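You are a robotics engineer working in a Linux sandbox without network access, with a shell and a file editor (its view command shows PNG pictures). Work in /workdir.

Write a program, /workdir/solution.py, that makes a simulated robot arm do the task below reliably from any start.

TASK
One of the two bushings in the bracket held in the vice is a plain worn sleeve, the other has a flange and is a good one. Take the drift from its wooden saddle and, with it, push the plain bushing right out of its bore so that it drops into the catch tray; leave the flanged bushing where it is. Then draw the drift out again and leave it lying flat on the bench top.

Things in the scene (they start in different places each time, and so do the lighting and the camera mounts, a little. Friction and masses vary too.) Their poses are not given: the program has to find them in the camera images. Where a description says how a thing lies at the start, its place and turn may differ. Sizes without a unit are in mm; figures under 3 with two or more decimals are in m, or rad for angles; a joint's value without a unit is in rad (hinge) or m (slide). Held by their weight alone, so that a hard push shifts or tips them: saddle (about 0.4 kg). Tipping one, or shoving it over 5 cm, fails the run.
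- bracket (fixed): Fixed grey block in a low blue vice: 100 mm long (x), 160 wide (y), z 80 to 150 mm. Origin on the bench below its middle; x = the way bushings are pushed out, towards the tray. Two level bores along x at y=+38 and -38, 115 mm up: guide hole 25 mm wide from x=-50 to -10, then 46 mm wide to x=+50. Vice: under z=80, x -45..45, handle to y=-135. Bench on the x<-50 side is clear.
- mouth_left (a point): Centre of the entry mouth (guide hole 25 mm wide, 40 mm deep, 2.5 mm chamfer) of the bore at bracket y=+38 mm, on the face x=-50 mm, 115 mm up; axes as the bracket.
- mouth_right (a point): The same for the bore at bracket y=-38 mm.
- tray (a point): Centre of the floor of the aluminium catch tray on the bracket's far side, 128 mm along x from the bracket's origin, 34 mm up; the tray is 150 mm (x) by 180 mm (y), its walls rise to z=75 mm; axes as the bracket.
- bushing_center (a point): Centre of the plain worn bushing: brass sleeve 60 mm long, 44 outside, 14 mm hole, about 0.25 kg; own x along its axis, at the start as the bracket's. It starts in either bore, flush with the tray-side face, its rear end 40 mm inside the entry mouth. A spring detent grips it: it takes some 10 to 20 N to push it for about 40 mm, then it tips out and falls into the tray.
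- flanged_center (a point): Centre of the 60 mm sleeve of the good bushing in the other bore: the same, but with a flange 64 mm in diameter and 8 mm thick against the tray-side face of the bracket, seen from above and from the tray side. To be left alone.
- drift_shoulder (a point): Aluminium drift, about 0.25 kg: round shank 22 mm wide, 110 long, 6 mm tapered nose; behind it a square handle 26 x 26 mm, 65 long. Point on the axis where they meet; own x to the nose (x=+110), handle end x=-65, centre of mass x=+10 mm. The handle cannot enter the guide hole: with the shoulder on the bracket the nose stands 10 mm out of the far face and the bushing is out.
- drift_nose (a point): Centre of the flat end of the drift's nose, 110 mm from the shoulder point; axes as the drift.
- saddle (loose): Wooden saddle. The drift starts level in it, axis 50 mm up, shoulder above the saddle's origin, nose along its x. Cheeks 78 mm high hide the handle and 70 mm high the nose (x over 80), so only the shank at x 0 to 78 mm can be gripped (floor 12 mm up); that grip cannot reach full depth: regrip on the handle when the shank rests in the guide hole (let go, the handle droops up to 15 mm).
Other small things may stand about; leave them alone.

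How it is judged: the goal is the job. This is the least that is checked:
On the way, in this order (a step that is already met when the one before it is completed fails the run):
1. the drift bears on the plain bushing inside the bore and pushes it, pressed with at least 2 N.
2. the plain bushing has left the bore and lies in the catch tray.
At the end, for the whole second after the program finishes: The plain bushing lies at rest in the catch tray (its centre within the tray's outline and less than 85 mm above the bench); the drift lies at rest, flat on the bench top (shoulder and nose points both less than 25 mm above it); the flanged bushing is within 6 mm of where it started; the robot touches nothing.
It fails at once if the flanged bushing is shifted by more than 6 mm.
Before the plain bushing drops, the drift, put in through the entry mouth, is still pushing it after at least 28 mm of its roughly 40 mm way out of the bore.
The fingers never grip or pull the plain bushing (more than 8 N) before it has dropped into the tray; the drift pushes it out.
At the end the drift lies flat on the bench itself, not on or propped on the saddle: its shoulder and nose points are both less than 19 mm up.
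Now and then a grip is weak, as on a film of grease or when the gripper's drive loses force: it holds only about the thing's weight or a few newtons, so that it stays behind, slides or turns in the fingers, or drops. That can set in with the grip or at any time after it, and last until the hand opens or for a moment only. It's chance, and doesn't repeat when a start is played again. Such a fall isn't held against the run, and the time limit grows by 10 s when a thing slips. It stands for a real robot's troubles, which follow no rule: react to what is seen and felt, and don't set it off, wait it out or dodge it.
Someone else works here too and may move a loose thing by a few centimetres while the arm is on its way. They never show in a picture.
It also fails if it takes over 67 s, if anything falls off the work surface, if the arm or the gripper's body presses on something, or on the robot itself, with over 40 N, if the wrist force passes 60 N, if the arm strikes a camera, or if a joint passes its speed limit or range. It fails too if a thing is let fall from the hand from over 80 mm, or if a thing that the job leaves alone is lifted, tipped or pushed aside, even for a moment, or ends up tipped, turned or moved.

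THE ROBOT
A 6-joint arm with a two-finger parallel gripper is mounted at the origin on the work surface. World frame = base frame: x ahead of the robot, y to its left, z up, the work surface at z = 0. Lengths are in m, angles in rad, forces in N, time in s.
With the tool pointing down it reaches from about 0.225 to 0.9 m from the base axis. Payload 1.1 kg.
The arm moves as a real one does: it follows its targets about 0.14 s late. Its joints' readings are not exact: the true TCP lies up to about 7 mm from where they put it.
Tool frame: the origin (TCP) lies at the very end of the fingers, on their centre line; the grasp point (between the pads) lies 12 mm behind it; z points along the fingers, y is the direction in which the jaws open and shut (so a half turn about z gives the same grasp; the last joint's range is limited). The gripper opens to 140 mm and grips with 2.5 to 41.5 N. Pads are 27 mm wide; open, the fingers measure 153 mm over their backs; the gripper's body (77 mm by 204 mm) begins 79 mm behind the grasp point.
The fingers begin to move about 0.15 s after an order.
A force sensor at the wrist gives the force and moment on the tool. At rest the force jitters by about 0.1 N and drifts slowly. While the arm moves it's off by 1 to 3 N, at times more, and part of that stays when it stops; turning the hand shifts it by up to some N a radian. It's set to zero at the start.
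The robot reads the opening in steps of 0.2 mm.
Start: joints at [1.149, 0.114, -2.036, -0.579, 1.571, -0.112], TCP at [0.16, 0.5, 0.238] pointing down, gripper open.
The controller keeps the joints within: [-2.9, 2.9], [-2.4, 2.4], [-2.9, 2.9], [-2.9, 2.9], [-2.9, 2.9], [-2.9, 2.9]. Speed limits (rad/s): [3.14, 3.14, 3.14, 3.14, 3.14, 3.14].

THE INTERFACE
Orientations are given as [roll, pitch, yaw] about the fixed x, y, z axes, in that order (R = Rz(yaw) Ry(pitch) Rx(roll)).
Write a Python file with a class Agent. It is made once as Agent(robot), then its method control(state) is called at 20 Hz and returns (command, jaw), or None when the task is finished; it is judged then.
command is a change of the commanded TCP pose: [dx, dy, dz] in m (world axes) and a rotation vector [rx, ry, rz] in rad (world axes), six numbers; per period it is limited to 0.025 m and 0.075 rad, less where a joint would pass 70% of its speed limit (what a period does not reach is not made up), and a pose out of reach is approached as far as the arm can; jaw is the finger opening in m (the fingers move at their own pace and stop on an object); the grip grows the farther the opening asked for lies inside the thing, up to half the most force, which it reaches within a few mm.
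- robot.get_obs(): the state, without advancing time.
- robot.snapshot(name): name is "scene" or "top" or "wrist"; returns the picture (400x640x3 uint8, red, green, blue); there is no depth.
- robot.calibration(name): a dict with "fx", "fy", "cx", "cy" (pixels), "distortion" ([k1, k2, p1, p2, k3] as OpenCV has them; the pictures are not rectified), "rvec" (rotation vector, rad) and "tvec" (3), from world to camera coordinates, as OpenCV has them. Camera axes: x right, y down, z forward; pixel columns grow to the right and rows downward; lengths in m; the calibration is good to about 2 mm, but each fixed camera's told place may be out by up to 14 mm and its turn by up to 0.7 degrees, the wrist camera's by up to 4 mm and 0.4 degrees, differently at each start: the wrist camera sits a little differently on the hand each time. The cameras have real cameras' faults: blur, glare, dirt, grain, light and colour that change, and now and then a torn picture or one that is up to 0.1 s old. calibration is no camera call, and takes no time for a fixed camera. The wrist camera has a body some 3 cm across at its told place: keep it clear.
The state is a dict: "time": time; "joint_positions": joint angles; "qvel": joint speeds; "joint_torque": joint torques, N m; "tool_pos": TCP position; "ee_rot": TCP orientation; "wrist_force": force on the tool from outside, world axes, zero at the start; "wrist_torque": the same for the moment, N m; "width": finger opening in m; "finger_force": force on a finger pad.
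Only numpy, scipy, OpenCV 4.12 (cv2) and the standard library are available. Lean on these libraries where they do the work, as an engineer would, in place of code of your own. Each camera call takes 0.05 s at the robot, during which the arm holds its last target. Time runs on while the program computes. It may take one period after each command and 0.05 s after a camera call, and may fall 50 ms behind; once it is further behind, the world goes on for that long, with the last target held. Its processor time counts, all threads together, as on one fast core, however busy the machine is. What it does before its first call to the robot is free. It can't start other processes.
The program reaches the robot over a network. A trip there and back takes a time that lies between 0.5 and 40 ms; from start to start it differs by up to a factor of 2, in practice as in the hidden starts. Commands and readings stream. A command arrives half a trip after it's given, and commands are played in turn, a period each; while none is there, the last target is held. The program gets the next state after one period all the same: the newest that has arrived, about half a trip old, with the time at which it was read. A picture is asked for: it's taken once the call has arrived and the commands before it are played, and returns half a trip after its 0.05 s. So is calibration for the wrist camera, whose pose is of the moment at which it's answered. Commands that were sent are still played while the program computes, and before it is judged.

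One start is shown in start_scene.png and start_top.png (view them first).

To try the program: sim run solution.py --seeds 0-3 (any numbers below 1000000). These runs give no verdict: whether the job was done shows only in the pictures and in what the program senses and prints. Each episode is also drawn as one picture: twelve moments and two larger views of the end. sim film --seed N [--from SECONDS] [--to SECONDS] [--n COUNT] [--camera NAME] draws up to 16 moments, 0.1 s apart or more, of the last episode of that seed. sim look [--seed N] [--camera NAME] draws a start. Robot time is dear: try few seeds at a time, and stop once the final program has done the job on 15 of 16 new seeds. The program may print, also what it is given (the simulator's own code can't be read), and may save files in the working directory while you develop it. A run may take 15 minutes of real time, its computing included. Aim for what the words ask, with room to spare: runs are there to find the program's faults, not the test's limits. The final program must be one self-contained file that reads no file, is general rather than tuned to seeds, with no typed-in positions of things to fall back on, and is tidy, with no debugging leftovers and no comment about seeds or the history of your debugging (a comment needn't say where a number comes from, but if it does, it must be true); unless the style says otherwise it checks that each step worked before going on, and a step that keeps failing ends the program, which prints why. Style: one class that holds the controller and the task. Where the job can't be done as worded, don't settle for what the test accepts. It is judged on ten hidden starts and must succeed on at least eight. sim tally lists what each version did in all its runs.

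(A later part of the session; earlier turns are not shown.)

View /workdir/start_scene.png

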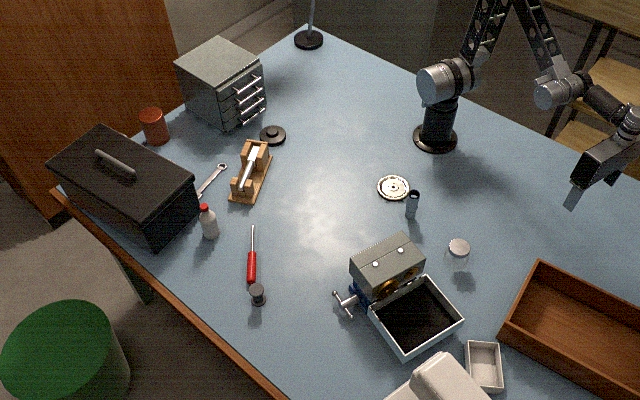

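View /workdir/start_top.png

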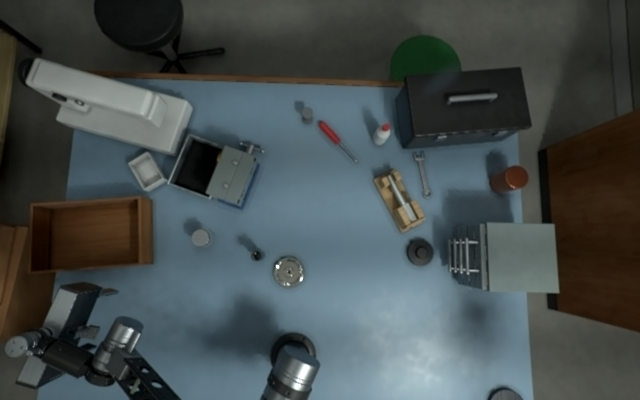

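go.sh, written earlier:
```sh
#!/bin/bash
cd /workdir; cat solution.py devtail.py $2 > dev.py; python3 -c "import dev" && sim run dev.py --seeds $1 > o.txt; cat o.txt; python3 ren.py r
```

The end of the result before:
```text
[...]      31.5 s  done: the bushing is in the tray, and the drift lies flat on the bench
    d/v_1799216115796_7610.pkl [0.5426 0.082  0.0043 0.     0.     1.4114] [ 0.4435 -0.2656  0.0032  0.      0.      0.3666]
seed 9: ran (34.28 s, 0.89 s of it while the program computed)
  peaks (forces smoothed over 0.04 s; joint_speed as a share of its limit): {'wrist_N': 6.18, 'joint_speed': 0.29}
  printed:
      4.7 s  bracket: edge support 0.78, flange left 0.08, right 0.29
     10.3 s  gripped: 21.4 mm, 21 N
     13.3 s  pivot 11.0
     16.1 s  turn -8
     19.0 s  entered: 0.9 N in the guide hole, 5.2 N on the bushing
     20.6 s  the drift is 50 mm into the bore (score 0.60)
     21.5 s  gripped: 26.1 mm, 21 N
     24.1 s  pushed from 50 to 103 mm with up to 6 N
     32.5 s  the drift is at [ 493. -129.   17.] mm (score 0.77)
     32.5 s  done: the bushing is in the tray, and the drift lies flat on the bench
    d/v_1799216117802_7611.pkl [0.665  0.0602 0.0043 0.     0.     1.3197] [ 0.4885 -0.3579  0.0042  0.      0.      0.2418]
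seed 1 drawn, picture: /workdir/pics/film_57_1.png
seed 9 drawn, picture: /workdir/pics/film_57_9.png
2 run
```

```bash
cd /workdir; md5sum solution.py; for r in 200-203 204-207; do sim run solution.py --seeds $r | tee -a final.txt | grep -v -e gripped -e "printed:"; done
```

```text
39c1b8ef90910eabca784826355e2bee  solution.py
seed 200: ran (34.92 s, 0.95 s of it while the program computed)
  peaks (forces smoothed over 0.04 s; joint_speed as a share of its limit): {'wrist_N': 12.3, 'joint_speed': 0.4}
      4.2 s  bracket: edge support 0.91, flange left 0.03, right 0.21
     17.2 s  entered: 0.6 N in the guide hole, 6.3 N on the bushing
     18.9 s  the drift is 51 mm into the bore (score 0.62)
     22.3 s  pushed from 53 to 104 mm with up to 7 N
     25.2 s  trouble: the drift has shifted in the fingers
     33.1 s  the drift is at [ 388. -139.   18.] mm (score 0.76)
     33.1 s  done: the bushing is in the tray, and the drift lies flat on the bench
seed 201: ran (38.57 s, 0.97 s of it while the program computed)
  peaks (forces smoothed over 0.04 s; joint_speed as a share of its limit): {'wrist_N': 5.64, 'joint_speed': 0.42}
      4.2 s  bracket: edge support 0.92, flange left 0.10, right 0.32
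     23.7 s  entered: 0.2 N in the guide hole, 4.9 N on the bushing
     25.3 s  the drift is 49 mm into the bore (score 0.73)
     28.7 s  pushed from 48 to 103 mm with up to 6 N
     36.8 s  the drift is at [479. -69.  16.] mm (score 0.82)
     36.8 s  done: the bushing is in the tray, and the drift lies flat on the bench
seed 202: ran (31.53 s, 1.02 s of it while the program computed)
  peaks (forces smoothed over 0.04 s; joint_speed as a share of its limit): {'wrist_N': 7.13, 'joint_speed': 0.41}
      4.0 s  bracket: edge support 0.82, flange left 0.28, right 0.04
     16.3 s  entered: 0.4 N in the guide hole, 5.3 N on the bushing
     17.9 s  the drift is 51 mm into the bore (score 0.70)
     21.3 s  pushed from 53 to 104 mm with up to 6 N
     29.7 s  the drift is at [ 394. -115.   16.] mm (score 0.69)
     29.7 s  done: the bushing is in the tray, and the drift lies flat on the bench
seed 203: ran (36.43 s, 0.94 s of it while the program computed)
  peaks (forces smoothed over 0.04 s; joint_speed as a share of its limit): {'wrist_N': 7.7, 'joint_speed': 0.36}
      4.1 s  bracket: edge support 0.94, flange left 0.06, right 0.19
     17.6 s  entered: 0.7 N in the guide hole, 7.8 N on the bushing
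     19.2 s  the drift is 47 mm into the bore (score 0.74)
     22.7 s  pushed from 47 to 103 mm with up to 8 N
     23.2 s  trouble: the push fell short
     24.2 s  the drift is 100 mm into the bore (score 0.67)
     26.6 s  pushed from 100 to 103 mm with up to 0 N
     34.7 s  the drift is at [438. -70.  14.] mm (score 0.87)
     34.7 s  done: the bushing is out but cannot be seen in the tray, and the drift lies flat on the bench
seed 200 drawn, picture: /workdir/pics/film_61_200.png
seed 201 drawn, picture: /workdir/pics/film_61_201.png
seed 202 drawn, picture: /workdir/pics/film_61_202.png
seed 203 drawn, picture: /workdir/pics/film_61_203.png
4 run
seed 204: ran (32.67 s, 0.98 s of it while the program computed)
  peaks (forces smoothed over 0.04 s; joint_speed as a share of its limit): {'wrist_N': 5.39, 'joint_speed': 0.3}
      4.7 s  bracket: edge support 0.82, flange left 0.29, right 0.07
     17.4 s  entered: 0.3 N in the guide hole, 4.6 N on the bushing
     18.9 s  the drift is 52 mm into the bore (score 0.74)
     22.4 s  pushed from 53 to 103 mm with up to 5 N
     30.8 s  the drift is at [ 485. -198.   15.] mm (score 0.77)
     30.8 s  done: the bushing is in the tray, and the drift lies flat on the bench
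seed 205: ran (32.06 s, 1.02 s of it while the program computed)
  peaks (forces smoothed over 0.04 s; joint_speed as a share of its limit): {'wrist_N': 16.06, 'joint_speed': 0.38}
      4.5 s  bracket: edge support 0.88, flange left 0.07, right 0.29
     17.0 s  entered: 0.9 N in the guide hole, 6.3 N on the bushing
     18.5 s  the drift is 49 mm into the bore (score 0.57)
     22.0 s  pushed from 49 to 103 mm with up to 7 N
     30.2 s  the drift is at [424. -61.  15.] mm (score 0.68)
     30.2 s  done: the bushing is in the tray, and the drift lies flat on the bench
seed 206: ran (31.07 s, 1.0 s of it while the program computed)
  peaks (forces smoothed over 0.04 s; joint_speed as a share of its limit): {'wrist_N': 5.7, 'joint_speed': 0.37}
      4.3 s  bracket: edge support 0.94, flange left 0.33, right 0.06
     16.0 s  entered: -0.2 N in the guide hole, 4.4 N on the bushing
     17.6 s  the drift is 51 mm into the bore (score 0.52)
     21.0 s  pushed from 52 to 104 mm with up to 5 N
     29.2 s  the drift is at [437. -68.  17.] mm (score 0.68)
     29.2 s  done: the bushing is in the tray, and the drift lies flat on the bench
seed 207: ran (32.21 s, 0.93 s of it while the program computed)
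  peaks (forces smoothed over 0.04 s; joint_speed as a share of its limit): {'wrist_N': 8.3, 'joint_speed': 0.37}
      4.1 s  bracket: edge support 0.88, flange left 0.04, right 0.28
     17.1 s  entered: 0.7 N in the guide hole, 6.3 N on the bushing
     18.7 s  the drift is 50 mm into the bore (score 0.56)
     22.2 s  pushed from 51 to 104 mm with up to 7 N
     30.3 s  the drift is at [431. -66.  17.] mm (score 0.73)
     30.3 s  done: the bushing is in the tray, and the drift lies flat on the bench
seed 204 drawn, picture: /workdir/pics/film_65_204.png
seed 205 drawn, picture: /workdir/pics/film_65_205.png
seed 206 drawn, picture: /workdir/pics/film_65_206.png
seed 207 drawn, picture: /workdir/pics/film_65_207.png
4 run
```

View /workdir/pics/film_61_203.png

View /workdir/pics/film_61_201.png

```bash
cd /workdir; grep -A14 "^seed 201: " final.txt; sim film --seed 200 --from 22.5 --to 26 --n 8 --camera wrist; sim look --seed 203 --camera scene
```

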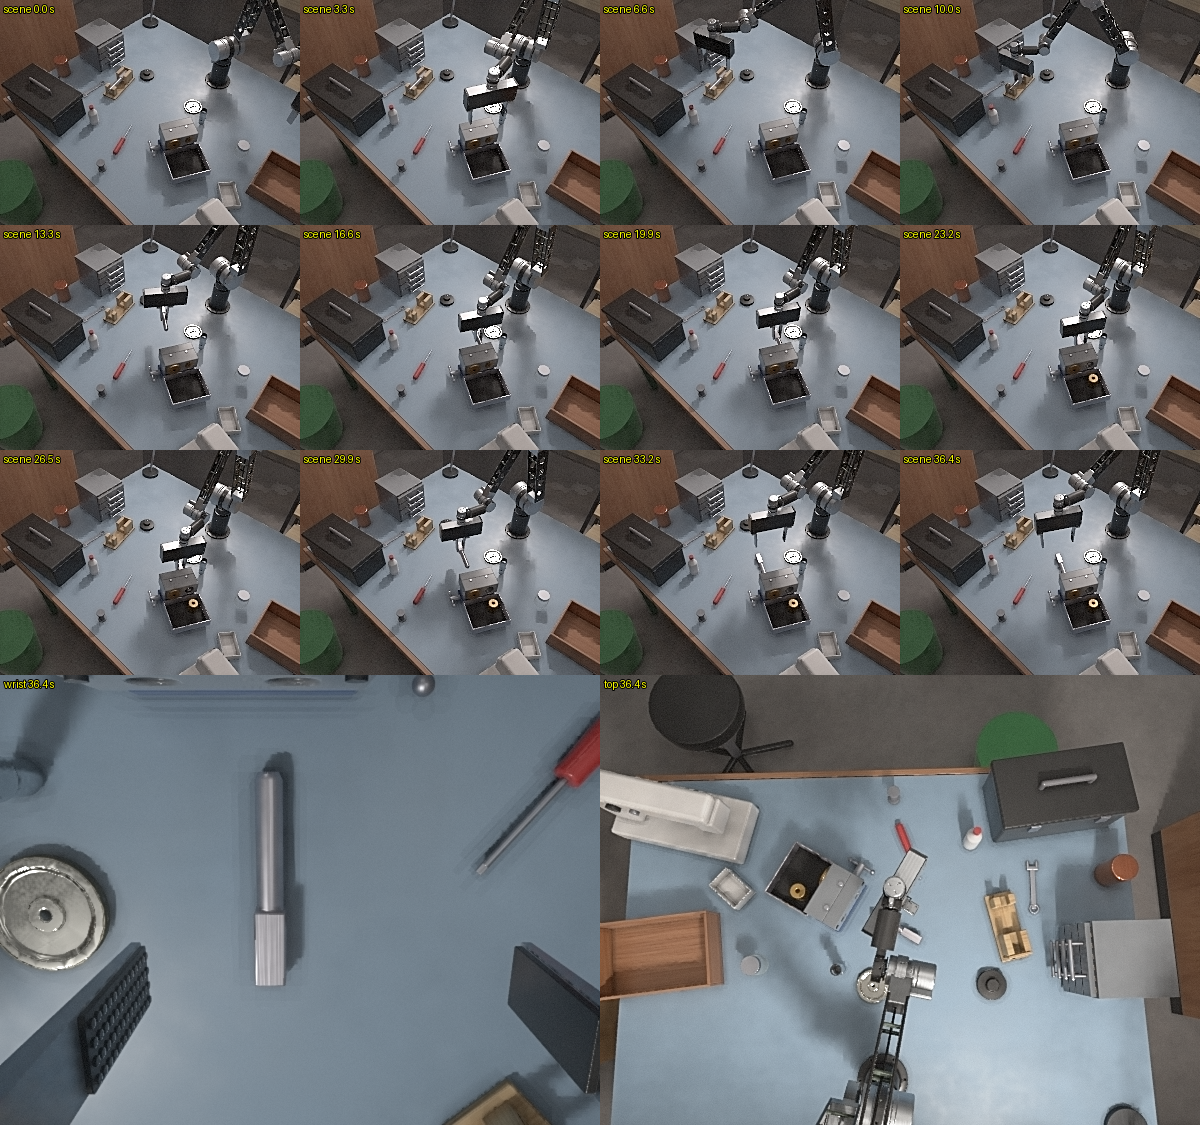

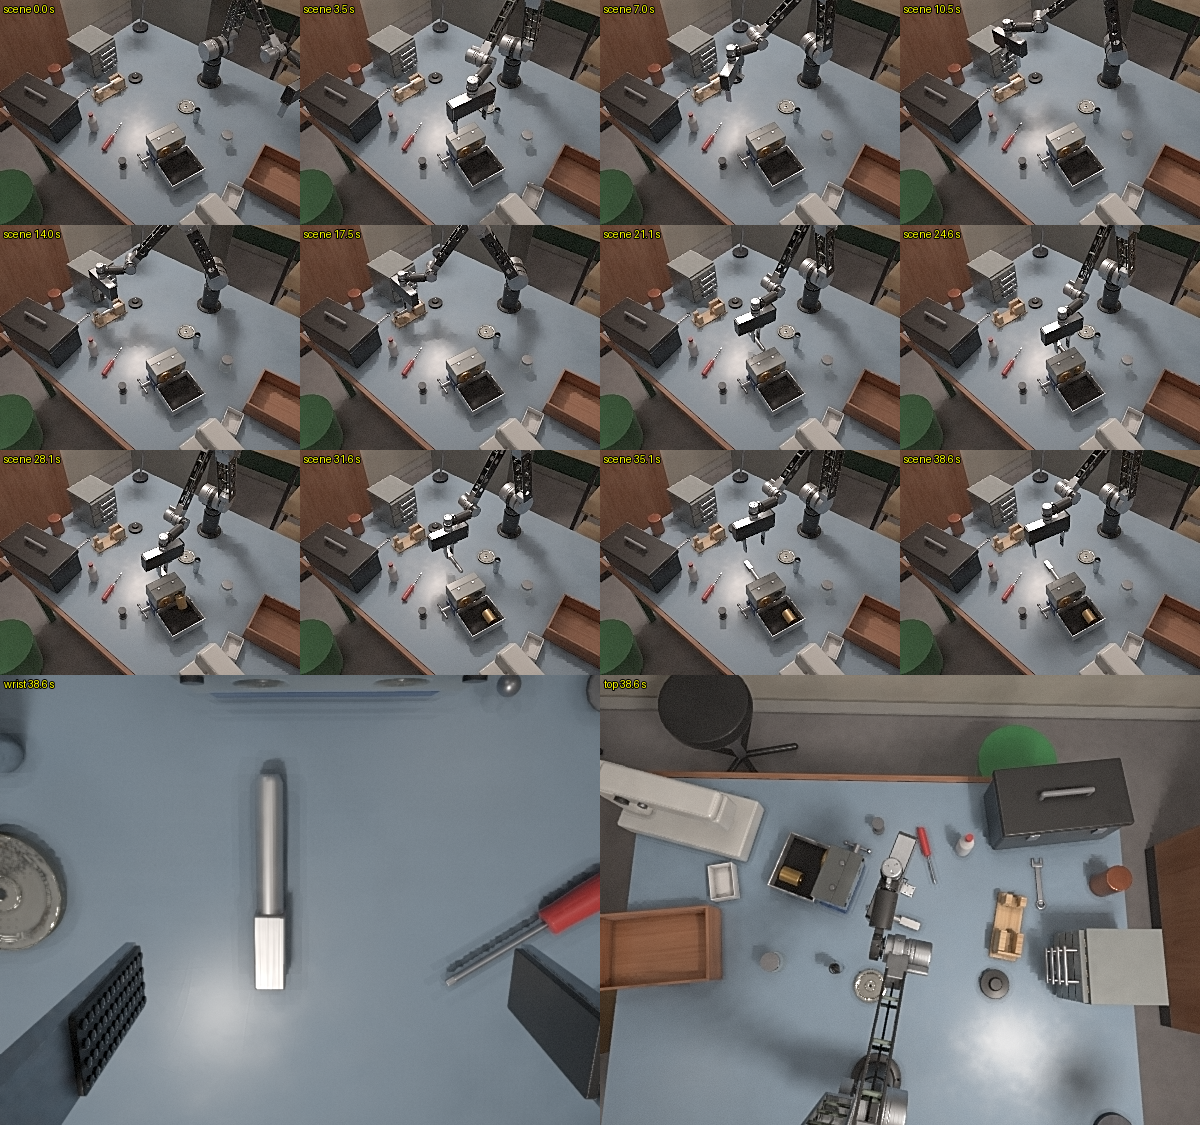

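```text
seed 201: ran (38.57 s, 0.97 s of it while the program computed)
  peaks (forces smoothed over 0.04 s; joint_speed as a share of its limit): {'wrist_N': 5.64, 'joint_speed': 0.42}
  printed:
      4.2 s  bracket: edge support 0.92, flange left 0.10, right 0.32
     16.4 s  gripped: 21.4 mm, 21 N
     23.7 s  entered: 0.2 N in the guide hole, 4.9 N on the bushing
     25.3 s  the drift is 49 mm into the bore (score 0.73)
     26.1 s  gripped: 25.9 mm, 21 N
     28.7 s  pushed from 48 to 103 mm with up to 6 N
     36.8 s  the drift is at [479. -69.  16.] mm (score 0.82)
     36.8 s  done: the bushing is in the tray, and the drift lies flat on the bench
seed 202: ran (31.53 s, 1.02 s of it while the program computed)
  peaks (forces smoothed over 0.04 s; joint_speed as a share of its limit): {'wrist_N': 7.13, 'joint_speed': 0.41}
  printed:
      4.0 s  bracket: edge support 0.82, flange left 0.28, right 0.04
picture: /workdir/pics/part_5_200.png
picture: /workdir/pics/look_14.png
```

```bash
cd /workdir; md5sum solution.py; cat -n solution.py
```

```bash
cd /workdir; cat final.txt; cat go.sh; cat an.py; ls pics | tail -30; sim tally
```

```text
39c1b8ef90910eabca784826355e2bee  solution.py
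     1	"""Drive the plain bushing out of the bracket with the drift, then lay the drift on the bench.
     2	
     3	The top camera gives rough places. The wrist camera, calibrated on the fingers, measures the
     4	bracket, the saddle and the drift by fitting their edges. The drift is taken by the shank, entered
     5	under force control, let go in the guide hole, taken by the handle, pushed home, drawn out and laid
     6	down. When it slips it is looked for again and the job goes on from where it lies.
     7	
     8	A pose is (x, y, z, roll, pitch, yaw) in m and rad; edge models are in mm. The hand frame is the tool
     9	frame turned half a turn about x, so that a hand pointing down has no roll and no pitch.
    10	"""
    11	from types import SimpleNamespace
    12	
    13	import cv2
    14	import numpy as np
    15	from scipy.optimize import least_squares
    16	from scipy.spatial.transform import Rotation
    17	
    18	MM = 1e-3
    19	DEG = np.pi / 180
    20	PERIOD = 0.05
    21	X, Y, Z, ROLL, PITCH, YAW = range(6)
    22	
    23	FACE_X, BORE_Y, BORE_Z = -0.050, 0.038, 0.115   # entry mouths, in the bracket's frame
    24	GUIDE_MIDDLE = 0.021                            # depth about which the drift rocks in the guide hole
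    25	SHANK_LENGTH, HANDLE_LENGTH = 0.110, 0.065
    26	SHANK_WIDTH, HANDLE_WIDTH = 0.022, 0.026
    27	SEAT_Z, LYING_Z = 0.050, 0.013                  # the drift's axis in the saddle and on the bench
    28	
    29	SHANK_GRIP, HANDLE_GRIP = 0.025, -0.024         # where the fingers go, along the drift
    30	REGRIP_DEPTH, HOME_DEPTH = 0.052, 0.103         # how far the nose goes in with each grip
    31	STANDOFF = 0.025                                # nose to face, before entering and after leaving
    32	DRAG = 0.07                                     # how far a dangling drift is drawn along to lay it flat
    33	CARRY_Z = 0.16                                  # fingertip height at which the drift clears the bracket
    34	WIDE, NARROW, SHUT = 0.140, 0.054, 0.0
    35	FIRM_GRIP = 17.0                                # N on a pad; a sound grip gives about 21
    36	MOST_TURN = -15 * DEG                           # nose-up turn in the fingers that the hand can make up for
    37	LAST_LOOK = 60.0                                # s after which a final look would overrun the time allowed
    38	UPRIGHT = (0.01, 0.01, 0.01, 0, 0, 0.05)        # leeway in fitting a thing that stands on the bench
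    39	BODY_ROW = 380                                  # below this row the wrist camera may see the gripper's body
    40	
    41	
    42	class Abort(Exception):
    43	    """A step keeps failing."""
    44	
    45	
    46	class Slip(Exception):
    47	    """A step went wrong in a way that putting the drift down and looking for it again can mend."""
    48	
    49	
    50	class Agent:
    51	    def __init__(self, robot):
    52	        self.robot = robot
    53	        self.state = None
    54	        self.target = None          # commanded hand frame
    55	        self.jaw = WIDE
    56	        self.force_zero = np.zeros(3)
    57	        self.mount = None           # wrist camera in the hand frame
    58	        self.lens = None
    59	        self.first_top = self.first_scene = None
    60	        self.top_error = None       # what the top camera's places are out by, near the bracket
    61	        self.bracket = None
    62	        self.saddle = None
    63	        self.mouth = None           # frame of the plain bushing's entry mouth
    64	        self.held = None            # the drift's pose in the hand frame
    65	        self.last_seen = None       # the drift's pose when it was last let go or lost
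    66	        self.regrip_depth = REGRIP_DEPTH    # grows, as each entry may push the bushing on
    67	        self.bushing_out = False
    68	        self.task = self.run()
    69	
    70	    def control(self, state):
    71	        self.state = state
    72	        try:
    73	            return next(self.task, None)
    74	        except Abort as why:
    75	            self.say(f"giving up: {why}")
    76	            return None
    77	
    78	    def say(self, text):
    79	        print(f"{self.state['time']:5.1f} s  {text}")
    80	
    81	    # ------------------------------------------------------------------ the task
    82	
    83	    def run(self):
    84	        self.target = self.hand()
    85	        self.calibrate_wrist_camera()
    86	        self.survey()
    87	        yield from self.inspect_bracket()
    88	        yield from self.inspect_saddle()
    89	        drift = self.seated()
    90	        for _ in range(9):
    91	            try:
    92	                if self.in_bore(drift):
    93	                    yield from self.take_handle(drift)
    94	                    if not self.bushing_out:
    95	                        yield from self.push_home()
    96	                    yield from self.withdraw()
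    97	                    yield from self.lay_down()
    98	                    if self.state["time"] > LAST_LOOK:
    99	                        yield from self.move(self.frame(z=0.05) @ self.target)
   100	                        self.say("the drift is laid down; no time is left to look at it again")
   101	                        return
   102	                elif not self.bushing_out:
   103	                    yield from self.pick_up(drift)
   104	                    yield from self.enter_bore()
   105	                elif not self.lies_flat(drift):
   106	                    yield from self.pick_up(drift)
   107	                    yield from self.lay_down()
   108	                else:
   109	                    seen = "is in the tray" if self.bushing_in_tray() else "is out but cannot be seen in the tray"
   110	                    self.say(f"done: the bushing {seen}, and the drift lies flat on the bench")
   111	                    return
   112	            except Slip as why:
   113	                self.say(f"trouble: {why}")
   114	                yield from self.free_the_hand()
   115	            drift = yield from self.find_drift()
   116	        raise Abort("the drift keeps slipping")
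   117	
   118	    def inspect_bracket(self):
   119	        """Measure the bracket from above, with the hand turned as it will be for the push."""
   120	        rough = self.bracket.copy()
   121	        for _ in range(3):
   122	            far = yield from self.look_from(self.frame(*self.bracket) @ self.frame(0.03, 0, 0.28))
   123	            pose, _ = self.search([far], self.bracket_edges, self.bracket,
   124	                                  self.steps(30, 2), self.steps(30, 2), self.steps(5, 5), YAW, self.steps(6, 1.5, DEG))
   125	            pose, _ = self.refine([far], self.bracket_edges, pose, UPRIGHT)
   126	            near = yield from self.look_from(self.frame(*pose) @ self.frame(-0.005, -0.007, 0.2))
   127	            pose, support = self.refine([far, near], self.bracket_edges, pose, UPRIGHT)
   128	            in_scene, _ = self.search([self.first_scene], self.fixture_edges, pose,
   129	                                      self.steps(30, 1.5), self.steps(30, 1.5), [0])
   130	            witnesses = ((far, pose), (near, pose), (self.first_scene, in_scene))
   131	            left, right = (np.mean([self.flange_brass(*witness, side) for witness in witnesses]) for side in (1, -1))
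   132	            self.say(f"bracket: edge support {support:.2f}, flange left {left:.2f}, right {right:.2f}")
   133	            if support > 0.6 and max(left, right) > 1.5 * min(left, right) + 0.02:
   134	                self.bracket = pose
   135	                self.top_error = pose[:2] - rough[:2]
   136	                self.mouth = self.frame(*pose) @ self.frame(FACE_X, -BORE_Y if left > right else BORE_Y, BORE_Z)
   137	                return
   138	        raise Abort("the bracket or its flanged bushing cannot be made out")
   139	
   140	    def inspect_saddle(self):
   141	        """Close in on the saddle until two looks running agree, since it may be moved meanwhile."""
   142	        for _ in range(4):
   143	            self.jaw = WIDE
   144	            far = yield from self.look_from(self.frame(*self.saddle) @ self.frame(0.06, 0, 0.21))
   145	            turned = self.pose_of(self.frame(*self.saddle) @ self.frame(0.05, yaw=np.pi))
   146	            pose = self.fit_saddle([far], (self.saddle, turned))
   147	            if pose is None:
   148	                self.say("the saddle is not where it was seen")
   149	                self.saddle = self.rough_saddle(self.photo("top"))
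   150	                continue
   151	            self.saddle, self.jaw = pose, 0.08
   152	            near = yield from self.look_from(self.frame(*pose) @ self.frame(SHANK_GRIP, 0, 0.11))
   153	            again = self.fit_saddle([near], (pose,), needed=0.4)
   154	            if again is not None and np.linalg.norm(again[:2] - pose[:2]) < 0.004:
   155	                self.saddle, _ = self.refine([far, near], self.saddle_edges, again, UPRIGHT)
   156	                return
   157	            self.say("the saddle has been moved")
   158	            self.saddle = pose if again is None else again
   159	            yield from self.move(self.at_height(self.target, 0.18))
   160	        raise Abort("the saddle cannot be made out")
   161	
   162	    def pick_up(self, drift):
   163	        """Take the drift by the shank, see that it comes up, and lift it clear of everything."""
   164	        along, self.jaw = SHANK_GRIP, SHANK_WIDTH + 0.014
   165	        if self.in_saddle(drift):
   166	            shift = self.apply(np.linalg.inv(self.frame(*self.saddle)), drift[:3])[X]
   167	            along, self.jaw = np.clip(SHANK_GRIP + shift, 0.02, 0.06) - shift, NARROW
   168	        grasp = self.frame(*drift) @ self.frame(along, 0, -0.009)
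   169	        if abs(self.wrap(drift[YAW] - np.arctan2(grasp[Y, 3], grasp[X, 3]))) > 2.7:
   170	            raise Abort("the drift points where the wrist cannot turn")
   171	        above = self.frame(z=0.05) @ grasp
   172	        if np.linalg.norm(above[:2, 3] - self.target[:2, 3]) > 0.03:
   173	            yield from self.move(self.at_height(above, CARRY_Z))
   174	        yield from self.move(above)
   175	        yield from self.wait_for_fingers()
   176	        yield from self.settle(free=True)
   177	        self.last_seen = drift
   178	        if (yield from self.move(grasp, speed=0.045, stop=lambda: self.force()[Z] > 5)):
   179	            raise Slip("the fingers met something on the way down")
   180	        yield from self.settle()
   181	        yield from self.grip(drift, SHANK_WIDTH)
   182	        self.held, _ = self.search([self.hand_view()], self.drift_edges, self.held, self.steps(4, 0.5), [0], [0])
   183	        yield from self.carry(self.frame(z=0.012) @ grasp, speed=0.05)
   184	        yield from self.settle()
   185	        if not self.still_held():
   186	            yield from self.move(grasp, speed=0.04, stop=lambda: self.force()[Z] > 8)
   187	            yield from self.release()
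   188	            raise Slip("the drift did not come up with the hand")
   189	        yield from self.carry(self.frame(*grasp[:2, 3], CARRY_Z, yaw=drift[YAW]))
   190	
   191	    def enter_bore(self):
   192	        """Put the nose through the mouth until it is felt on the bushing; leave the drift resting there."""
   193	        yield from self.carry(self.at_height(self.hand_for(-STANDOFF), CARRY_Z))
   194	        yield from self.carry(self.hand_for(-STANDOFF))
   195	        yield from self.settle(free=True)
   196	        gripped, turn = self.held, self.turn_in_fingers()
   197	        self.held = self.turned(gripped, turn)
   198	        if turn < MOST_TURN or not self.still_held():
   199	            self.held = gripped
   200	            raise Slip("the drift has shifted in the fingers")
   201	        for more, aside in ((0, 0), (-4.5 * DEG, 0), (-9 * DEG, 0), (4 * DEG, 0), (0, 0.004), (0, -0.004)):
   202	            if self.weak():
   203	                raise Slip("the grip has gone weak")
   204	            self.held = self.turned(gripped, max(turn + more, MOST_TURN))
   205	            yield from self.carry(self.hand_for(-0.006, aside), speed=0.06)
   206	            pushes = []
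   207	            for depth, speed, limit in ((0.004, 0.015, 6), (0.034, 0.035, 18), (self.regrip_depth, 0.025, 35)):
   208	                pushes += yield from self.slide_to(depth, speed, limit)
   209	                if self.depth(self.target) < depth - 0.001:
   210	                    break
   211	            if depth == self.regrip_depth:
   212	                break
   213	            self.say(f"the nose is blocked at a depth of {self.depth() / MM:.0f} mm")
   214	            yield from self.slide_to(-0.012, 0.06, 45)
   215	            yield from self.settle(free=True)
   216	        else:
   217	            raise Slip("the drift will not enter the guide hole")
   218	        free = np.median([force for at, force in pushes if 0.015 < at < 0.034])
   219	        pressing = np.median([force for _, force in pushes[-4:]])
   220	        self.say(f"entered: {free:.1f} N in the guide hole, {pressing:.1f} N on the bushing")
   221	        self.regrip_depth = min(self.regrip_depth + 0.006, REGRIP_DEPTH + 0.012)
   222	        if pressing < free + 1.5 or self.depth() < 0.036:
   223	            yield from self.slide_to(-STANDOFF, 0.07, 45)
   224	            raise Slip("the nose was not felt on the bushing")
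   225	        yield from self.slide_to(self.depth() + 0.002, 0.03, 45)    # ease off before letting go
   226	        yield from self.settle()
   227	        yield from self.release()
   228	
   229	    def take_handle(self, drift):
   230	        """Grip the handle of the drift resting in the guide hole and raise it level."""
   231	        grasp = self.frame(*drift) @ self.frame(HANDLE_GRIP, 0, -0.011)
   232	        if self.target[Z, 3] > CARRY_Z:
   233	            self.jaw = NARROW
   234	            yield from self.move(self.at_height(grasp, CARRY_Z))
   235	        yield from self.move(grasp, speed=0.1)
   236	        yield from self.settle(free=True)
   237	        yield from self.grip(drift, HANDLE_WIDTH)
   238	        yield from self.move(self.hand_for(self.depth()), speed=0.03)
   239	        yield from self.settle()
   240	        self.tare()
   241	
   242	    def push_home(self):
   243	        depth = self.depth()
   244	        pushes = yield from self.slide_to(max(depth, HOME_DEPTH), 0.035, 38)
   245	        yield from self.wait(0.4)
   246	        self.say(f"pushed from {depth / MM:.0f} to {self.depth() / MM:.0f} mm with up to {max(f for _, f in pushes):.0f} N")
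   247	        self.bushing_out = self.bushing_in_tray() or depth > HOME_DEPTH - 0.006
   248	        if not self.bushing_out or self.off_handle():
   249	            yield from self.release()
   250	            raise Slip("the push fell short" if not self.bushing_out else "the fingers slid off the handle")
< truncated lines 252-698 >
...an(after)) > 0.15) * 4
   698	        return square_mm > 500
   699	
   700	    def free_spot(self, room_behind):
   701	        """A frame for the drift's shoulder before the bracket, as far as may be from what the top camera saw."""
   702	        top, cell = self.first_top, 0.005
   703	        stands_out = np.linalg.norm(top.smooth - np.log(cv2.medianBlur(top.image, 21).astype(np.float32) + 20), axis=2)
   704	        x, y = np.meshgrid(np.arange(-0.55, -0.075, cell), np.arange(-0.3, 0.3, cell))
   705	        points = self.apply(self.frame(*self.bracket), np.stack([x, y, np.zeros_like(x)], -1))
   706	        clutter = self.sample(stands_out, self.project(top, points - (*self.top_error, 0)))
   707	        clutter = np.clip(clutter - 0.03 - 2 * np.median(clutter), 0, 0.05) / 0.05
   708	        maybe_tall = clutter * ~self.over_saddle(points, 0.03)
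   709	        clutter = np.maximum(clutter, self.over_saddle(points, 0.005))
   710	        options = []
   711	        for back in np.arange(0.195, 0.29, 0.015):
   712	            along = np.maximum(np.maximum(x + back - SHANK_LENGTH, -x - back - HANDLE_LENGTH - room_behind), 0)
   713	            for aside in np.arange(-0.14, 0.141, 0.01):
   714	                spot = self.frame(*self.bracket) @ self.frame(-back, aside)
   715	                gap = np.hypot(along, np.maximum(np.abs(y - aside) - NARROW / 2 - 0.008, 0))
   716	                under_hand = (np.abs(x + back + room_behind / 2) < 0.075 + room_behind / 2) & (np.abs(y - aside) < 0.12)
   717	                cost = (np.sum(clutter * np.exp(-gap / 0.012)) + 0.05 * maybe_tall[under_hand].sum()
   718	                        + 10 * np.linalg.norm(spot[:2, 3] - self.target[:2, 3]))
   719	                if np.linalg.norm(self.apply(spot, (HANDLE_GRIP - room_behind, 0, 0))) > 0.27:
   720	                    options.append((cost, spot))
   721	        return min(options, key=lambda option: option[0])[1]
   722	
   723	    # ------------------------------------------------------------------ edge models, mm
   724	
   725	    @staticmethod
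   726	    def rectangle(x0, x1, y0, y1, z):
   727	        corners = [(x0, y0, z), (x1, y0, z), (x1, y1, z), (x0, y1, z)]
   728	        return [(corners[i - 1], corners[i]) for i in range(4)]
   729	
   730	    def bracket_edges(self, eye):
   731	        return self.rectangle(-49.7, 49.7, -79.7, 79.7, 151.1)
   732	
   733	    def fixture_edges(self, eye):
   734	        return self.bracket_edges(eye) + self.rectangle(53, 203, -90, 90, 75)[1:]
   735	
   736	    def saddle_edges(self, eye):
   737	        edges = [((126, -38, 8.5), (126, 38, 8.5))]
   738	        for s in (1, -1):
   739	            edges.append(((14, s * 43, 8.5), (122, s * 43, 8.5)))
   740	            edges += self.rectangle(-64.2, -2.7, s * 15.7, s * 35, 76.5)
   741	            edges += self.rectangle(80.8, 107.7, s * 13, s * 32, 68.5)
   742	        return edges
   743	
   744	    def drift_edges(self, eye):
   745	        """The outlines of shank and handle as seen from this point; shoulder and ends count double."""
   746	        edges = 2 * [((-1.8, -10, 12.5), (-1.8, 10, 12.5)), ((-64.6, -10, 12.2), (-64.6, 10, 12.2)),
   747	                     ((110, -6, 2), (110, 6, 2))]
   748	        towards = np.arctan2(eye[Z], eye[Y])
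   749	        spread = np.arccos(min(1.0, 11 / np.hypot(eye[Y], eye[Z])))
   750	        for s in (1, -1):
   751	            y, z = np.cos(towards + s * spread), np.sin(towards + s * spread)
   752	            edges.append(((4, 11.2 * y, 11.2 * z), (103, 11.2 * y, 11.2 * z)))
   753	            edges.append(((104.5, 11 * y, 11 * z), (109.5, 8.3 * y, 8.3 * z)))
   754	            z = -11 if s * eye[Y] > 13 else 11
   755	            edges.append(((-62, s * 13, z), (-3, s * 13, z)))
   756	        return edges
   757	
   758	    def finger_edges(self, eye):
   759	        edges = []
   760	        for s in (1, -1):
   761	            y = s * (self.state["width"] / MM / 2 + 0.4)
   762	            edges += [((11, y, 1), (-11, y, 1)), ((-13, y, 4), (-13, y, 48)),
   763	                      ((13.5, y + s * 6, 4), (13.5, y + s * 8.4, 48))]
   764	        return edges
   765	
   766	    # ------------------------------------------------------------------ pictures and edge fitting
   767	
   768	    def picture(self, name):
   769	        """The median of three pictures, which leaves out a torn or stale one and some of the grain."""
   770	        a, b, c = (self.robot.snapshot(name) for _ in range(3))
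   771	        return np.maximum(np.minimum(a, b), np.minimum(np.maximum(a, b), c))
   772	
   773	    def photo(self, name):
   774	        image = self.picture(name)
   775	        if name != "wrist":
   776	            lens = self.robot.calibration(name)
   777	            return self.make_view(image, lens, self.camera_frame(lens))
   778	        self.state = self.robot.get_obs()
   779	        view = self.make_view(image, self.lens, self.hand() @ self.mount)
   780	        for s in (1, -1):
   781	            self.hide(view, self.hand(), [(x, s * (self.state["width"] / 2 + y), z) for x in (-0.0145, 0.0145)
   782	                                          for y, z in ((-0.001, -0.001), (0.008, -0.001), (-0.001, 0.09), (0.015, 0.09))])
   783	        return view
   784	
   785	    def hide(self, view, frame, corners):
   786	        """Leave out of all fits what a convex solid covers."""
   787	        hull = cv2.convexHull(self.project(view, self.apply(frame, corners)).astype(np.int32))
   788	        cv2.fillConvexPoly(view.clear, hull, 0)
   789	
   790	    def hide_bracket(self, view):
   791	        self.hide(view, self.frame(*self.bracket), [(x, y, 0.15) for x in (-0.052, 0.07) for y in (-0.08, 0.08)])
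   792	
   793	    def camera_frame(self, lens):
   794	        world = np.eye(4)
   795	        world[:3, :3] = Rotation.from_rotvec(np.array(lens["rvec"], float)).as_matrix()
   796	        world[:3, 3] = lens["tvec"]
   797	        return np.linalg.inv(world)
   798	
   799	    @staticmethod
   800	    def make_view(image, lens, camera):
   801	        smooth = cv2.GaussianBlur(np.log(image.astype(np.float32) + 20), (0, 0), 1.0)
   802	        gx, gy = (cv2.Sobel(smooth, -1, *d, scale=1 / 8) for d in ((1, 0), (0, 1)))
   803	        add = np.ones((1, 3), np.float32)
   804	        tensor = cv2.merge([cv2.transform(p, add) for p in (gx * gx, gx * gy, gy * gy)])
   805	        K = np.array([[lens["fx"], 0, lens["cx"]], [0, lens["fy"], lens["cy"]], [0, 0, 1]])
   806	        clear = np.zeros(image.shape[:2], np.uint8)
   807	        clear[3:-3, 3:-3] = 1
   808	        noise = float(np.sqrt(np.median(tensor[::4, ::4, 0] + tensor[::4, ::4, 2])))
   809	        return SimpleNamespace(image=image, smooth=smooth, tensor=tensor, K=K, dist=np.asarray(lens["distortion"], float),
   810	                               camera=camera, clear=clear, noise=max(noise, 0.004))
   811	
   812	    def project(self, view, points):
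   813	        local = self.apply(np.linalg.inv(view.camera), points)
   814	        local[..., 2] = np.maximum(local[..., 2], 0.01)
   815	        if not view.dist.any():
   816	            return (local @ view.K.T)[..., :2] / local[..., 2:]
   817	        uv = cv2.projectPoints(local.reshape(-1, 3), np.zeros(3), np.zeros(3), view.K, view.dist)[0]
   818	        return uv.reshape(*local.shape[:-1], 2)
   819	
   820	    @staticmethod
   821	    def sample(image, uv, how=cv2.INTER_LINEAR):
   822	        flat = uv.reshape(uv.shape[0], -1, 2).astype(np.float32)
   823	        return cv2.remap(image, flat, None, how).reshape(uv.shape[:-1] + image.shape[2:])
   824	
   825	    def pieces(self, view, edges, pose, length):
   826	        """The model's edges cut into short pieces: their end points in the model's frame, m."""
   827	        eye = self.apply(np.linalg.inv(self.frame(*pose)), view.camera[:3, 3]) / MM
   828	        out = []
   829	        for a, b in np.array(edges(eye), float):
   830	            cuts = np.linspace(a, b, max(1, round(np.linalg.norm(b - a) / length)) + 1)
   831	            out += zip(cuts[:-1], cuts[1:])
   832	        return np.array(out) * MM
   833	
   834	    def outline(self, view, pieces, pose):
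   835	        ends = self.project(view, self.apply(self.frame(*pose), pieces))
   836	        along = ends[:, 1] - ends[:, 0]
   837	        normal = along[:, ::-1] * (1, -1) / (np.linalg.norm(along, axis=1, keepdims=True) + 1e-9)
   838	        return ends, normal
   839	
   840	    def edge_strength(self, view, uv, normal):
   841	        xx, xy, yy = np.moveaxis(self.sample(view.tensor, uv, cv2.INTER_NEAREST), -1, 0)
   842	        nx, ny = normal.T.astype(np.float32)
   843	        across = np.maximum(xx * (nx * nx) + xy * (2 * nx * ny) + yy * (ny * ny), 0)
   844	        e = np.maximum(np.sqrt(across) - 2 * np.sqrt(np.maximum(xx + yy - across, 0)), 0)
   845	        return e / (e + 3 * view.noise)
   846	
   847	    def search(self, views, edges, pose, dx, dy, dz, turn_axis=YAW, turns=(0,)):
   848	        """Best of the poses made of a shift (own axes) and a turn; returns it and its score, 0 to 1."""
   849	        grid = np.stack(np.meshgrid(dx, dy, dz), -1).reshape(-1, 3)
   850	        best, best_score = None, -1
   851	        models = [self.pieces(v, edges, pose, 6) for v in views]
   852	        for turn in turns:
   853	            trial = np.array(pose, float)
   854	            trial[turn_axis] += turn
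   855	            shifts = grid @ self.frame(*trial)[:3, :3].T
   856	            total, seen, count = 0, 0, 0
   857	            for view, pieces in zip(views, models):
   858	                normal = self.outline(view, pieces, trial)[1]
   859	                points = self.apply(self.frame(*trial), pieces.mean(1))
   860	                uv = self.project(view, points)
   861	                slope = np.array([self.project(view, points + d * MM) - uv for d in np.eye(3)]) / MM
   862	                uv = (uv.ravel() + shifts @ slope.reshape(3, -1)).reshape(len(shifts), -1, 2).astype(np.float32)
   863	                clear = self.sample(view.clear, uv, cv2.INTER_NEAREST)
   864	                total = total + (self.edge_strength(view, uv, normal) * clear).sum(1)
   865	                seen = seen + clear.sum(1)
   866	                count += len(pieces)
   867	            score = total / np.maximum(seen, 0.6 * count)
   868	            if score.max() > best_score:
   869	                best_score, best = score.max(), trial
   870	                best[:3] += shifts[score.argmax()]
   871	        return best, float(best_score)
   872	
   873	    def profiles(self, view, pieces, pose, reach):
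   874	        """Colour slope across each piece, averaged along it: (pixels, offsets, slopes, which are peaks)."""
   875	        ends, normal = self.outline(view, pieces, pose)
   876	        steps = np.arange(-reach - 1, reach + 1.1, 0.5)
   877	        uv = np.linspace(ends[:, 0], ends[:, 1], 12, axis=1)[:, :, None] + normal[:, None, None] * steps[:, None]
   878	        colour = self.sample(view.smooth, uv).mean(1)
   879	        slope = np.linalg.norm(colour[:, 2:] - colour[:, :-2], axis=2)
   880	        peak = np.zeros(slope.shape, bool)
   881	        peak[:, 1:-1] = (slope[:, 1:-1] >= slope[:, 2:]) & (slope[:, 1:-1] > slope[:, :-2])
   882	        return uv[:, :, 1:-1], steps[1:-1], slope, peak
   883	
   884	    def find_edges(self, view, pieces, pose, reach):
   885	        """For each piece: the edge point near it, the piece's normal, a weight, and whether it is in view."""
   886	        ends, normal = self.outline(view, pieces, pose)
   887	        uv, steps, slope, peak = self.profiles(view, pieces, pose, reach)
   888	        k = (peak * slope * np.exp(-0.5 * (steps / reach) ** 2))[:, 1:-1].argmax(1) + 1
   889	        lo, mid, hi = (slope[np.arange(len(k)), k + d] for d in (-1, 0, 1))
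   890	        offset = steps[k] + np.clip(0.25 * (lo - hi) / np.minimum(lo - 2 * mid + hi, -1e-9), -0.5, 0.5)
   891	        seen = self.sample(view.clear, uv[:, :, len(steps) // 2], cv2.INTER_NEAREST).all(1)
   892	        weight = seen * peak.any(1) * mid ** 2 / (mid ** 2 + (2 * view.noise) ** 2)
   893	        return ends.mean(1) + normal * offset[:, None], normal, weight, seen
   894	
   895	    def refine(self, views, edges, pose, sigma, reaches=(5, 3, 2)):
   896	        """Fit the pose to the pictures' edges; sigma is how far each coordinate may be out (0: fixed)."""
   897	        start, sigma = np.array(pose, float), np.array(sigma, float)
   898	        free = np.flatnonzero(sigma)
   899	
   900	        def moved(step):
   901	            pose = start.copy()
   902	            pose[free] += step * sigma[free]
   903	            return pose
   904	
   905	        def misses(step):
   906	            T = self.frame(*moved(step))
   907	            return np.concatenate([((self.project(v, self.apply(T, p)).mean(1) - f[0]) * f[1]).sum(1)
   908	                                   for v, p, f in zip(views, models, found)])
   909	
   910	        step = np.zeros(len(free))
   911	        for reach in reaches:
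   912	            models = [self.pieces(v, edges, moved(step), 12) for v in views]
   913	            found = [self.find_edges(v, p, moved(step), reach) for v, p in zip(views, models)]
   914	            weight = np.concatenate([f[2] for f in found])
   915	            step = least_squares(lambda s: np.r_[misses(s) * weight, 0.5 * s], step,
   916	                                 loss="cauchy", f_scale=0.25 * reach, max_nfev=8, xtol=1e-3).x
   917	        seen = sum(f[3].sum() for f in found)
   918	        support = ((np.abs(misses(step)) < 1.5) & (weight > 0.3)).sum() / max(seen, len(weight) / 2)
   919	        return moved(step), float(support)
   920	
   921	    # ------------------------------------------------------------------ geometry
   922	
   923	    @staticmethod
   924	    def frame(x=0.0, y=0.0, z=0.0, roll=0.0, pitch=0.0, yaw=0.0):
   925	        T = np.eye(4)
   926	        T[:3, :3] = Rotation.from_euler("xyz", [roll, pitch, yaw]).as_matrix()
   927	        T[:3, 3] = x, y, z
   928	        return T
   929	
   930	    @staticmethod
   931	    def apply(T, points):
   932	        return np.asarray(points, float) @ T[:3, :3].T + T[:3, 3]
   933	
   934	    @staticmethod
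   935	    def pose_of(frame):
   936	        return np.r_[frame[:3, 3], Rotation.from_matrix(frame[:3, :3]).as_euler("xyz")]
   937	
   938	    @staticmethod
   939	    def at_height(frame, z):
   940	        frame = frame.copy()
   941	        frame[Z, 3] = z
   942	        return frame
   943	
   944	    @staticmethod
   945	    def wrap(angle):
   946	        return (angle + np.pi) % (2 * np.pi) - np.pi
   947	
   948	    @staticmethod
   949	    def steps(reach, step, unit=MM):
   950	        return np.arange(-reach, reach + step / 2, step) * unit
```

```text
seed 200: ran (34.92 s, 0.95 s of it while the program computed)
  peaks (forces smoothed over 0.04 s; joint_speed as a share of its limit): {'wrist_N': 12.3, 'joint_speed': 0.4}
  printed:
      4.2 s  bracket: edge support 0.91, flange left 0.03, right 0.21
     10.1 s  gripped: 21.4 mm, 21 N
     17.2 s  entered: 0.6 N in the guide hole, 6.3 N on the bushing
     18.9 s  the drift is 51 mm into the bore (score 0.62)
     19.8 s  gripped: 26.3 mm, 20 N
     22.3 s  pushed from 53 to 104 mm with up to 7 N
     25.2 s  trouble: the drift has shifted in the fingers
     33.1 s  the drift is at [ 388. -139.   18.] mm (score 0.76)
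     33.1 s  done: the bushing is in the tray, and the drift lies flat on the bench
seed 201: ran (38.57 s, 0.97 s of it while the program computed)
  peaks (forces smoothed over 0.04 s; joint_speed as a share of its limit): {'wrist_N': 5.64, 'joint_speed': 0.42}
  printed:
      4.2 s  bracket: edge support 0.92, flange left 0.10, right 0.32
     16.4 s  gripped: 21.4 mm, 21 N
     23.7 s  entered: 0.2 N in the guide hole, 4.9 N on the bushing
     25.3 s  the drift is 49 mm into the bore (score 0.73)
     26.1 s  gripped: 25.9 mm, 21 N
     28.7 s  pushed from 48 to 103 mm with up to 6 N
     36.8 s  the drift is at [479. -69.  16.] mm (score 0.82)
     36.8 s  done: the bushing is in the tray, and the drift lies flat on the bench
seed 202: ran (31.53 s, 1.02 s of it while the program computed)
  peaks (forces smoothed over 0.04 s; joint_speed as a share of its limit): {'wrist_N': 7.13, 'joint_speed': 0.41}
  printed:
      4.0 s  bracket: edge support 0.82, flange left 0.28, right 0.04
      9.6 s  gripped: 21.4 mm, 21 N
     16.3 s  entered: 0.4 N in the guide hole, 5.3 N on the bushing
     17.9 s  the drift is 51 mm into the bore (score 0.70)
     18.8 s  gripped: 26.9 mm, 20 N
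     21.3 s  pushed from 53 to 104 mm with up to 6 N
     29.7 s  the drift is at [ 394. -115.   16.] mm (score 0.69)
     29.7 s  done: the bushing is in the tray, and the drift lies flat on the bench
seed 203: ran (36.43 s, 0.94 s of it while the program computed)
  peaks (forces smoothed over 0.04 s; joint_speed as a share of its limit): {'wrist_N': 7.7, 'joint_speed': 0.36}
  printed:
      4.1 s  bracket: edge support 0.94, flange left 0.06, right 0.19
     10.1 s  gripped: 21.4 mm, 21 N
     17.6 s  entered: 0.7 N in the guide hole, 7.8 N on the bushing
     19.2 s  the drift is 47 mm into the bore (score 0.74)
     20.1 s  gripped: 26.1 mm, 20 N
     22.7 s  pushed from 47 to 103 mm with up to 8 N
     23.2 s  trouble: the push fell short
     24.2 s  the drift is 100 mm into the bore (score 0.67)
     25.6 s  gripped: 25.9 mm, 21 N
     26.6 s  pushed from 100 to 103 mm with up to 0 N
     34.7 s  the drift is at [438. -70.  14.] mm (score 0.87)
     34.7 s  done: the bushing is out but cannot be seen in the tray, and the drift lies flat on the bench
seed 200 drawn, picture: /workdir/pics/film_61_200.png
seed 201 drawn, picture: /workdir/pics/film_61_201.png
seed 202 drawn, picture: /workdir/pics/film_61_202.png
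seed 203 drawn, picture: /workdir/pics/film_61_203.png
4 run
seed 204: ran (32.67 s, 0.98 s of it while the program computed)
  peaks (forces smoothed over 0.04 s; joint_speed as a share of its limit): {'wrist_N': 5.39, 'joint_speed': 0.3}
  printed:
      4.7 s  bracket: edge support 0.82, flange left 0.29, right 0.07
     10.5 s  gripped: 21.4 mm, 21 N
     17.4 s  entered: 0.3 N in the guide hole, 4.6 N on the bushing
     18.9 s  the drift is 52 mm into the bore (score 0.74)
     19.9 s  gripped: 26.1 mm, 20 N
     22.4 s  pushed from 53 to 103 mm with up to 5 N
     30.8 s  the drift is at [ 485. -198.   15.] mm (score 0.77)
     30.8 s  done: the bushing is in the tray, and the drift lies flat on the bench
seed 205: ran (32.06 s, 1.02 s of it while the program computed)
  peaks (forces smoothed over 0.04 s; joint_speed as a share of its limit): {'wrist_N': 16.06, 'joint_speed': 0.38}
  printed:
      4.5 s  bracket: edge support 0.88, flange left 0.07, right 0.29
     10.2 s  gripped: 21.4 mm, 21 N
     17.0 s  entered: 0.9 N in the guide hole, 6.3 N on the bushing
     18.5 s  the drift is 49 mm into the bore (score 0.57)
     19.4 s  gripped: 25.9 mm, 21 N
     22.0 s  pushed from 49 to 103 mm with up to 7 N
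     30.2 s  the drift is at [424. -61.  15.] mm (score 0.68)
     30.2 s  done: the bushing is in the tray, and the drift lies flat on the bench
seed 206: ran (31.07 s, 1.0 s of it while the program computed)
  peaks (forces smoothed over 0.04 s; joint_speed as a share of its limit): {'wrist_N': 5.7, 'joint_speed': 0.37}
  printed:
      4.3 s  bracket: edge support 0.94, flange left 0.33, right 0.06
      9.8 s  gripped: 21.4 mm, 21 N
     16.0 s  entered: -0.2 N in the guide hole, 4.4 N on the bushing
     17.6 s  the drift is 51 mm into the bore (score 0.52)
     18.5 s  gripped: 25.9 mm, 21 N
     21.0 s  pushed from 52 to 104 mm with up to 5 N
     29.2 s  the drift is at [437. -68.  17.] mm (score 0.68)
     29.2 s  done: the bushing is in the tray, and the drift lies flat on the bench
seed 207: ran (32.21 s, 0.93 s of it while the program computed)
  peaks (forces smoothed over 0.04 s; joint_speed as a share of its limit): {'wrist_N': 8.3, 'joint_speed': 0.37}
  printed:
      4.1 s  bracket: edge support 0.88, flange left 0.04, right 0.28
      9.9 s  gripped: 21.4 mm, 21 N
     17.1 s  entered: 0.7 N in the guide hole, 6.3 N on the bushing
     18.7 s  the drift is 50 mm into the bore (score 0.56)
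     19.6 s  gripped: 26.9 mm, 20 N
     22.2 s  pushed from 51 to 104 mm with up to 7 N
     30.3 s  the drift is at [431. -66.  17.] mm (score 0.73)
     30.3 s  done: the bushing is in the tray, and the drift lies flat on the bench
seed 204 drawn, picture: /workdir/pics/film_65_204.png
seed 205 drawn, picture: /workdir/pics/film_65_205.png
seed 206 drawn, picture: /workdir/pics/film_65_206.png
seed 207 drawn, picture: /workdir/pics/film_65_207.png
4 run
#!/bin/bash
cd /workdir; cat solution.py devtail.py $2 > dev.py; python3 -c "import dev" && sim run dev.py --seeds $1 > o.txt; cat o.txt; python3 ren.py r
from util import *
import solution,sys
from solution import *
np.set_printoptions(precision=1,suppress=True,linewidth=180)
U=np.array([1000]*3+[57.3]*3)
def load(k):
    D=pickle.load(open(f'd/r{k}.pkl','rb')); A=Agent(None)
    for a in ('mount','lens','bracket','saddle','mouth','top_error'): setattr(A,a,D[a])
    return A,D
def view(A,p):
    K=p['K']; v=A.make_view(p['im'],dict(fx=K[0,0],fy=K[1,1],cx=K[0,2],cy=K[1,2],distortion=p['dist']),p['camera']); v.clear=p['clear'].copy(); A.state=p['st']; return v
def draw(A,v,edges,pose,im=None,col=(255,0,0)):
    im=v.image.copy() if im is None else im; e,_=A.outline(v,A.pieces(v,edges,pose,6),pose)
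    for p in e.mean(1): cv2.circle(im,tuple((np.clip(p,-999,999)*16).astype(int)),12,col,-1,cv2.LINE_AA,4)
    return im
def trace(k,t0,t1,n=1):
    A,D=load(k)
    for st,T,jaw,held,z in D['log'][::n]:
        if t0<=st['time']<=t1:
            A.state=st; Mi=np.linalg.inv(A.mouth); h=A.pose_of(Mi@A.hand())*U; t=A.pose_of(Mi@T)*U; A.held=held
            print('%.2f'%st['time'],'d %.1f'%(A.depth()*1e3 if held is not None else 0),h[[0,1,2,4]],t[:3],'F',(st['wrist_force']-z)@A.mouth[:3,:3],'M',st['wrist_torque']@A.mouth[:3,:3]*100,'%.1f %.1f'%(st['width']*1e3,st['finger_force']))
def pics(k,f,t0=0,t1=99,n=4):
    A,D=load(k); I=[]
    for p in D['pics']:
        if not t0<=p['st']['time']<=t1: continue
        v=view(A,p); im=p['im'].copy()
        if p['n']=='wrist' and p['held'] is not None:
            v.camera=A.mount; im=draw(A,v,A.drift_edges,p['held'])[:,160:520].copy()
        else: im=cv2.resize(im,(360,225),interpolation=cv2.INTER_AREA); im=np.vstack([im,np.zeros((175,360,3),np.uint8)])
        cv2.putText(im,'%.1f'%p['st']['time'],(3,15),0,.5,(255,255,0)); I.append(im)
    grid(I,n,f)
film_57_1.png
film_57_9.png
film_61_200.png
film_61_201.png
film_61_202.png
film_61_203.png
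film_65_204.png
film_65_205.png
film_65_206.png
film_65_207.png
look_1.png
look_10.png
look_11.png
look_12.png
look_13.png
look_14.png
look_2.png
look_3.png
look_4.png
look_5.png
look_6.png
look_7.png
look_8.png
look_9.png
part_0_4.png
part_1_7.png
part_2_103.png
part_3_100.png
part_4_102.png
part_5_200.png
versions 1-10: 39 runs
version 11, dev.py: 1 runs, on seeds 7; peak wrist force 49 N, highest fall 105 mm, largest shift of a thing to be left alone 0 mm
version 12, dev.py: 1 runs, on seeds 8; peak wrist force 7 N, highest fall 21 mm, largest shift of a thing to be left alone 0 mm
version 13, dev.py: 1 runs, on seeds 10; peak wrist force 7 N, highest fall 17 mm, largest shift of a thing to be left alone 0 mm
version 14, dev.py: 2 runs, on seeds 12-13; peak wrist force 21 N, highest fall 113 mm, largest shift of a thing to be left alone 4 mm
version 15, dev.py: 1 runs, on seeds 14; peak wrist force 6 N, highest fall 114 mm, largest shift of a thing to be left alone 0 mm
version 16, dev.py: 1 runs, on seeds 15; peak wrist force 6 N, highest fall 59 mm, largest shift of a thing to be left alone 0 mm
version 17, dev.py: 2 runs, on seeds 16-17; peak wrist force 12 N, highest fall 59 mm, largest shift of a thing to be left alone 19 mm
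version 18, dev.py: 1 runs, on seeds 18; peak wrist force 6 N, highest fall 48 mm, largest shift of a thing to be left alone 0 mm
version 19, solution.py: 4 runs, on seeds 100-103; peak wrist force 22 N, highest fall 25 mm, largest shift of a thing to be left alone 0 mm
version 20, dev.py: 2 runs, on seeds 102-103; peak wrist force 11 N, highest fall 23 mm, largest shift of a thing to be left alone 0 mm
version 21, dev.py: 2 runs, on seeds 1,9; peak wrist force 6 N, highest fall 21 mm, largest shift of a thing to be left alone 0 mm
version 22, solution.py as it stands: 8 runs, on seeds 200-207; peak wrist force 16 N, highest fall 27 mm, largest shift of a thing to be left alone 1 mm
```

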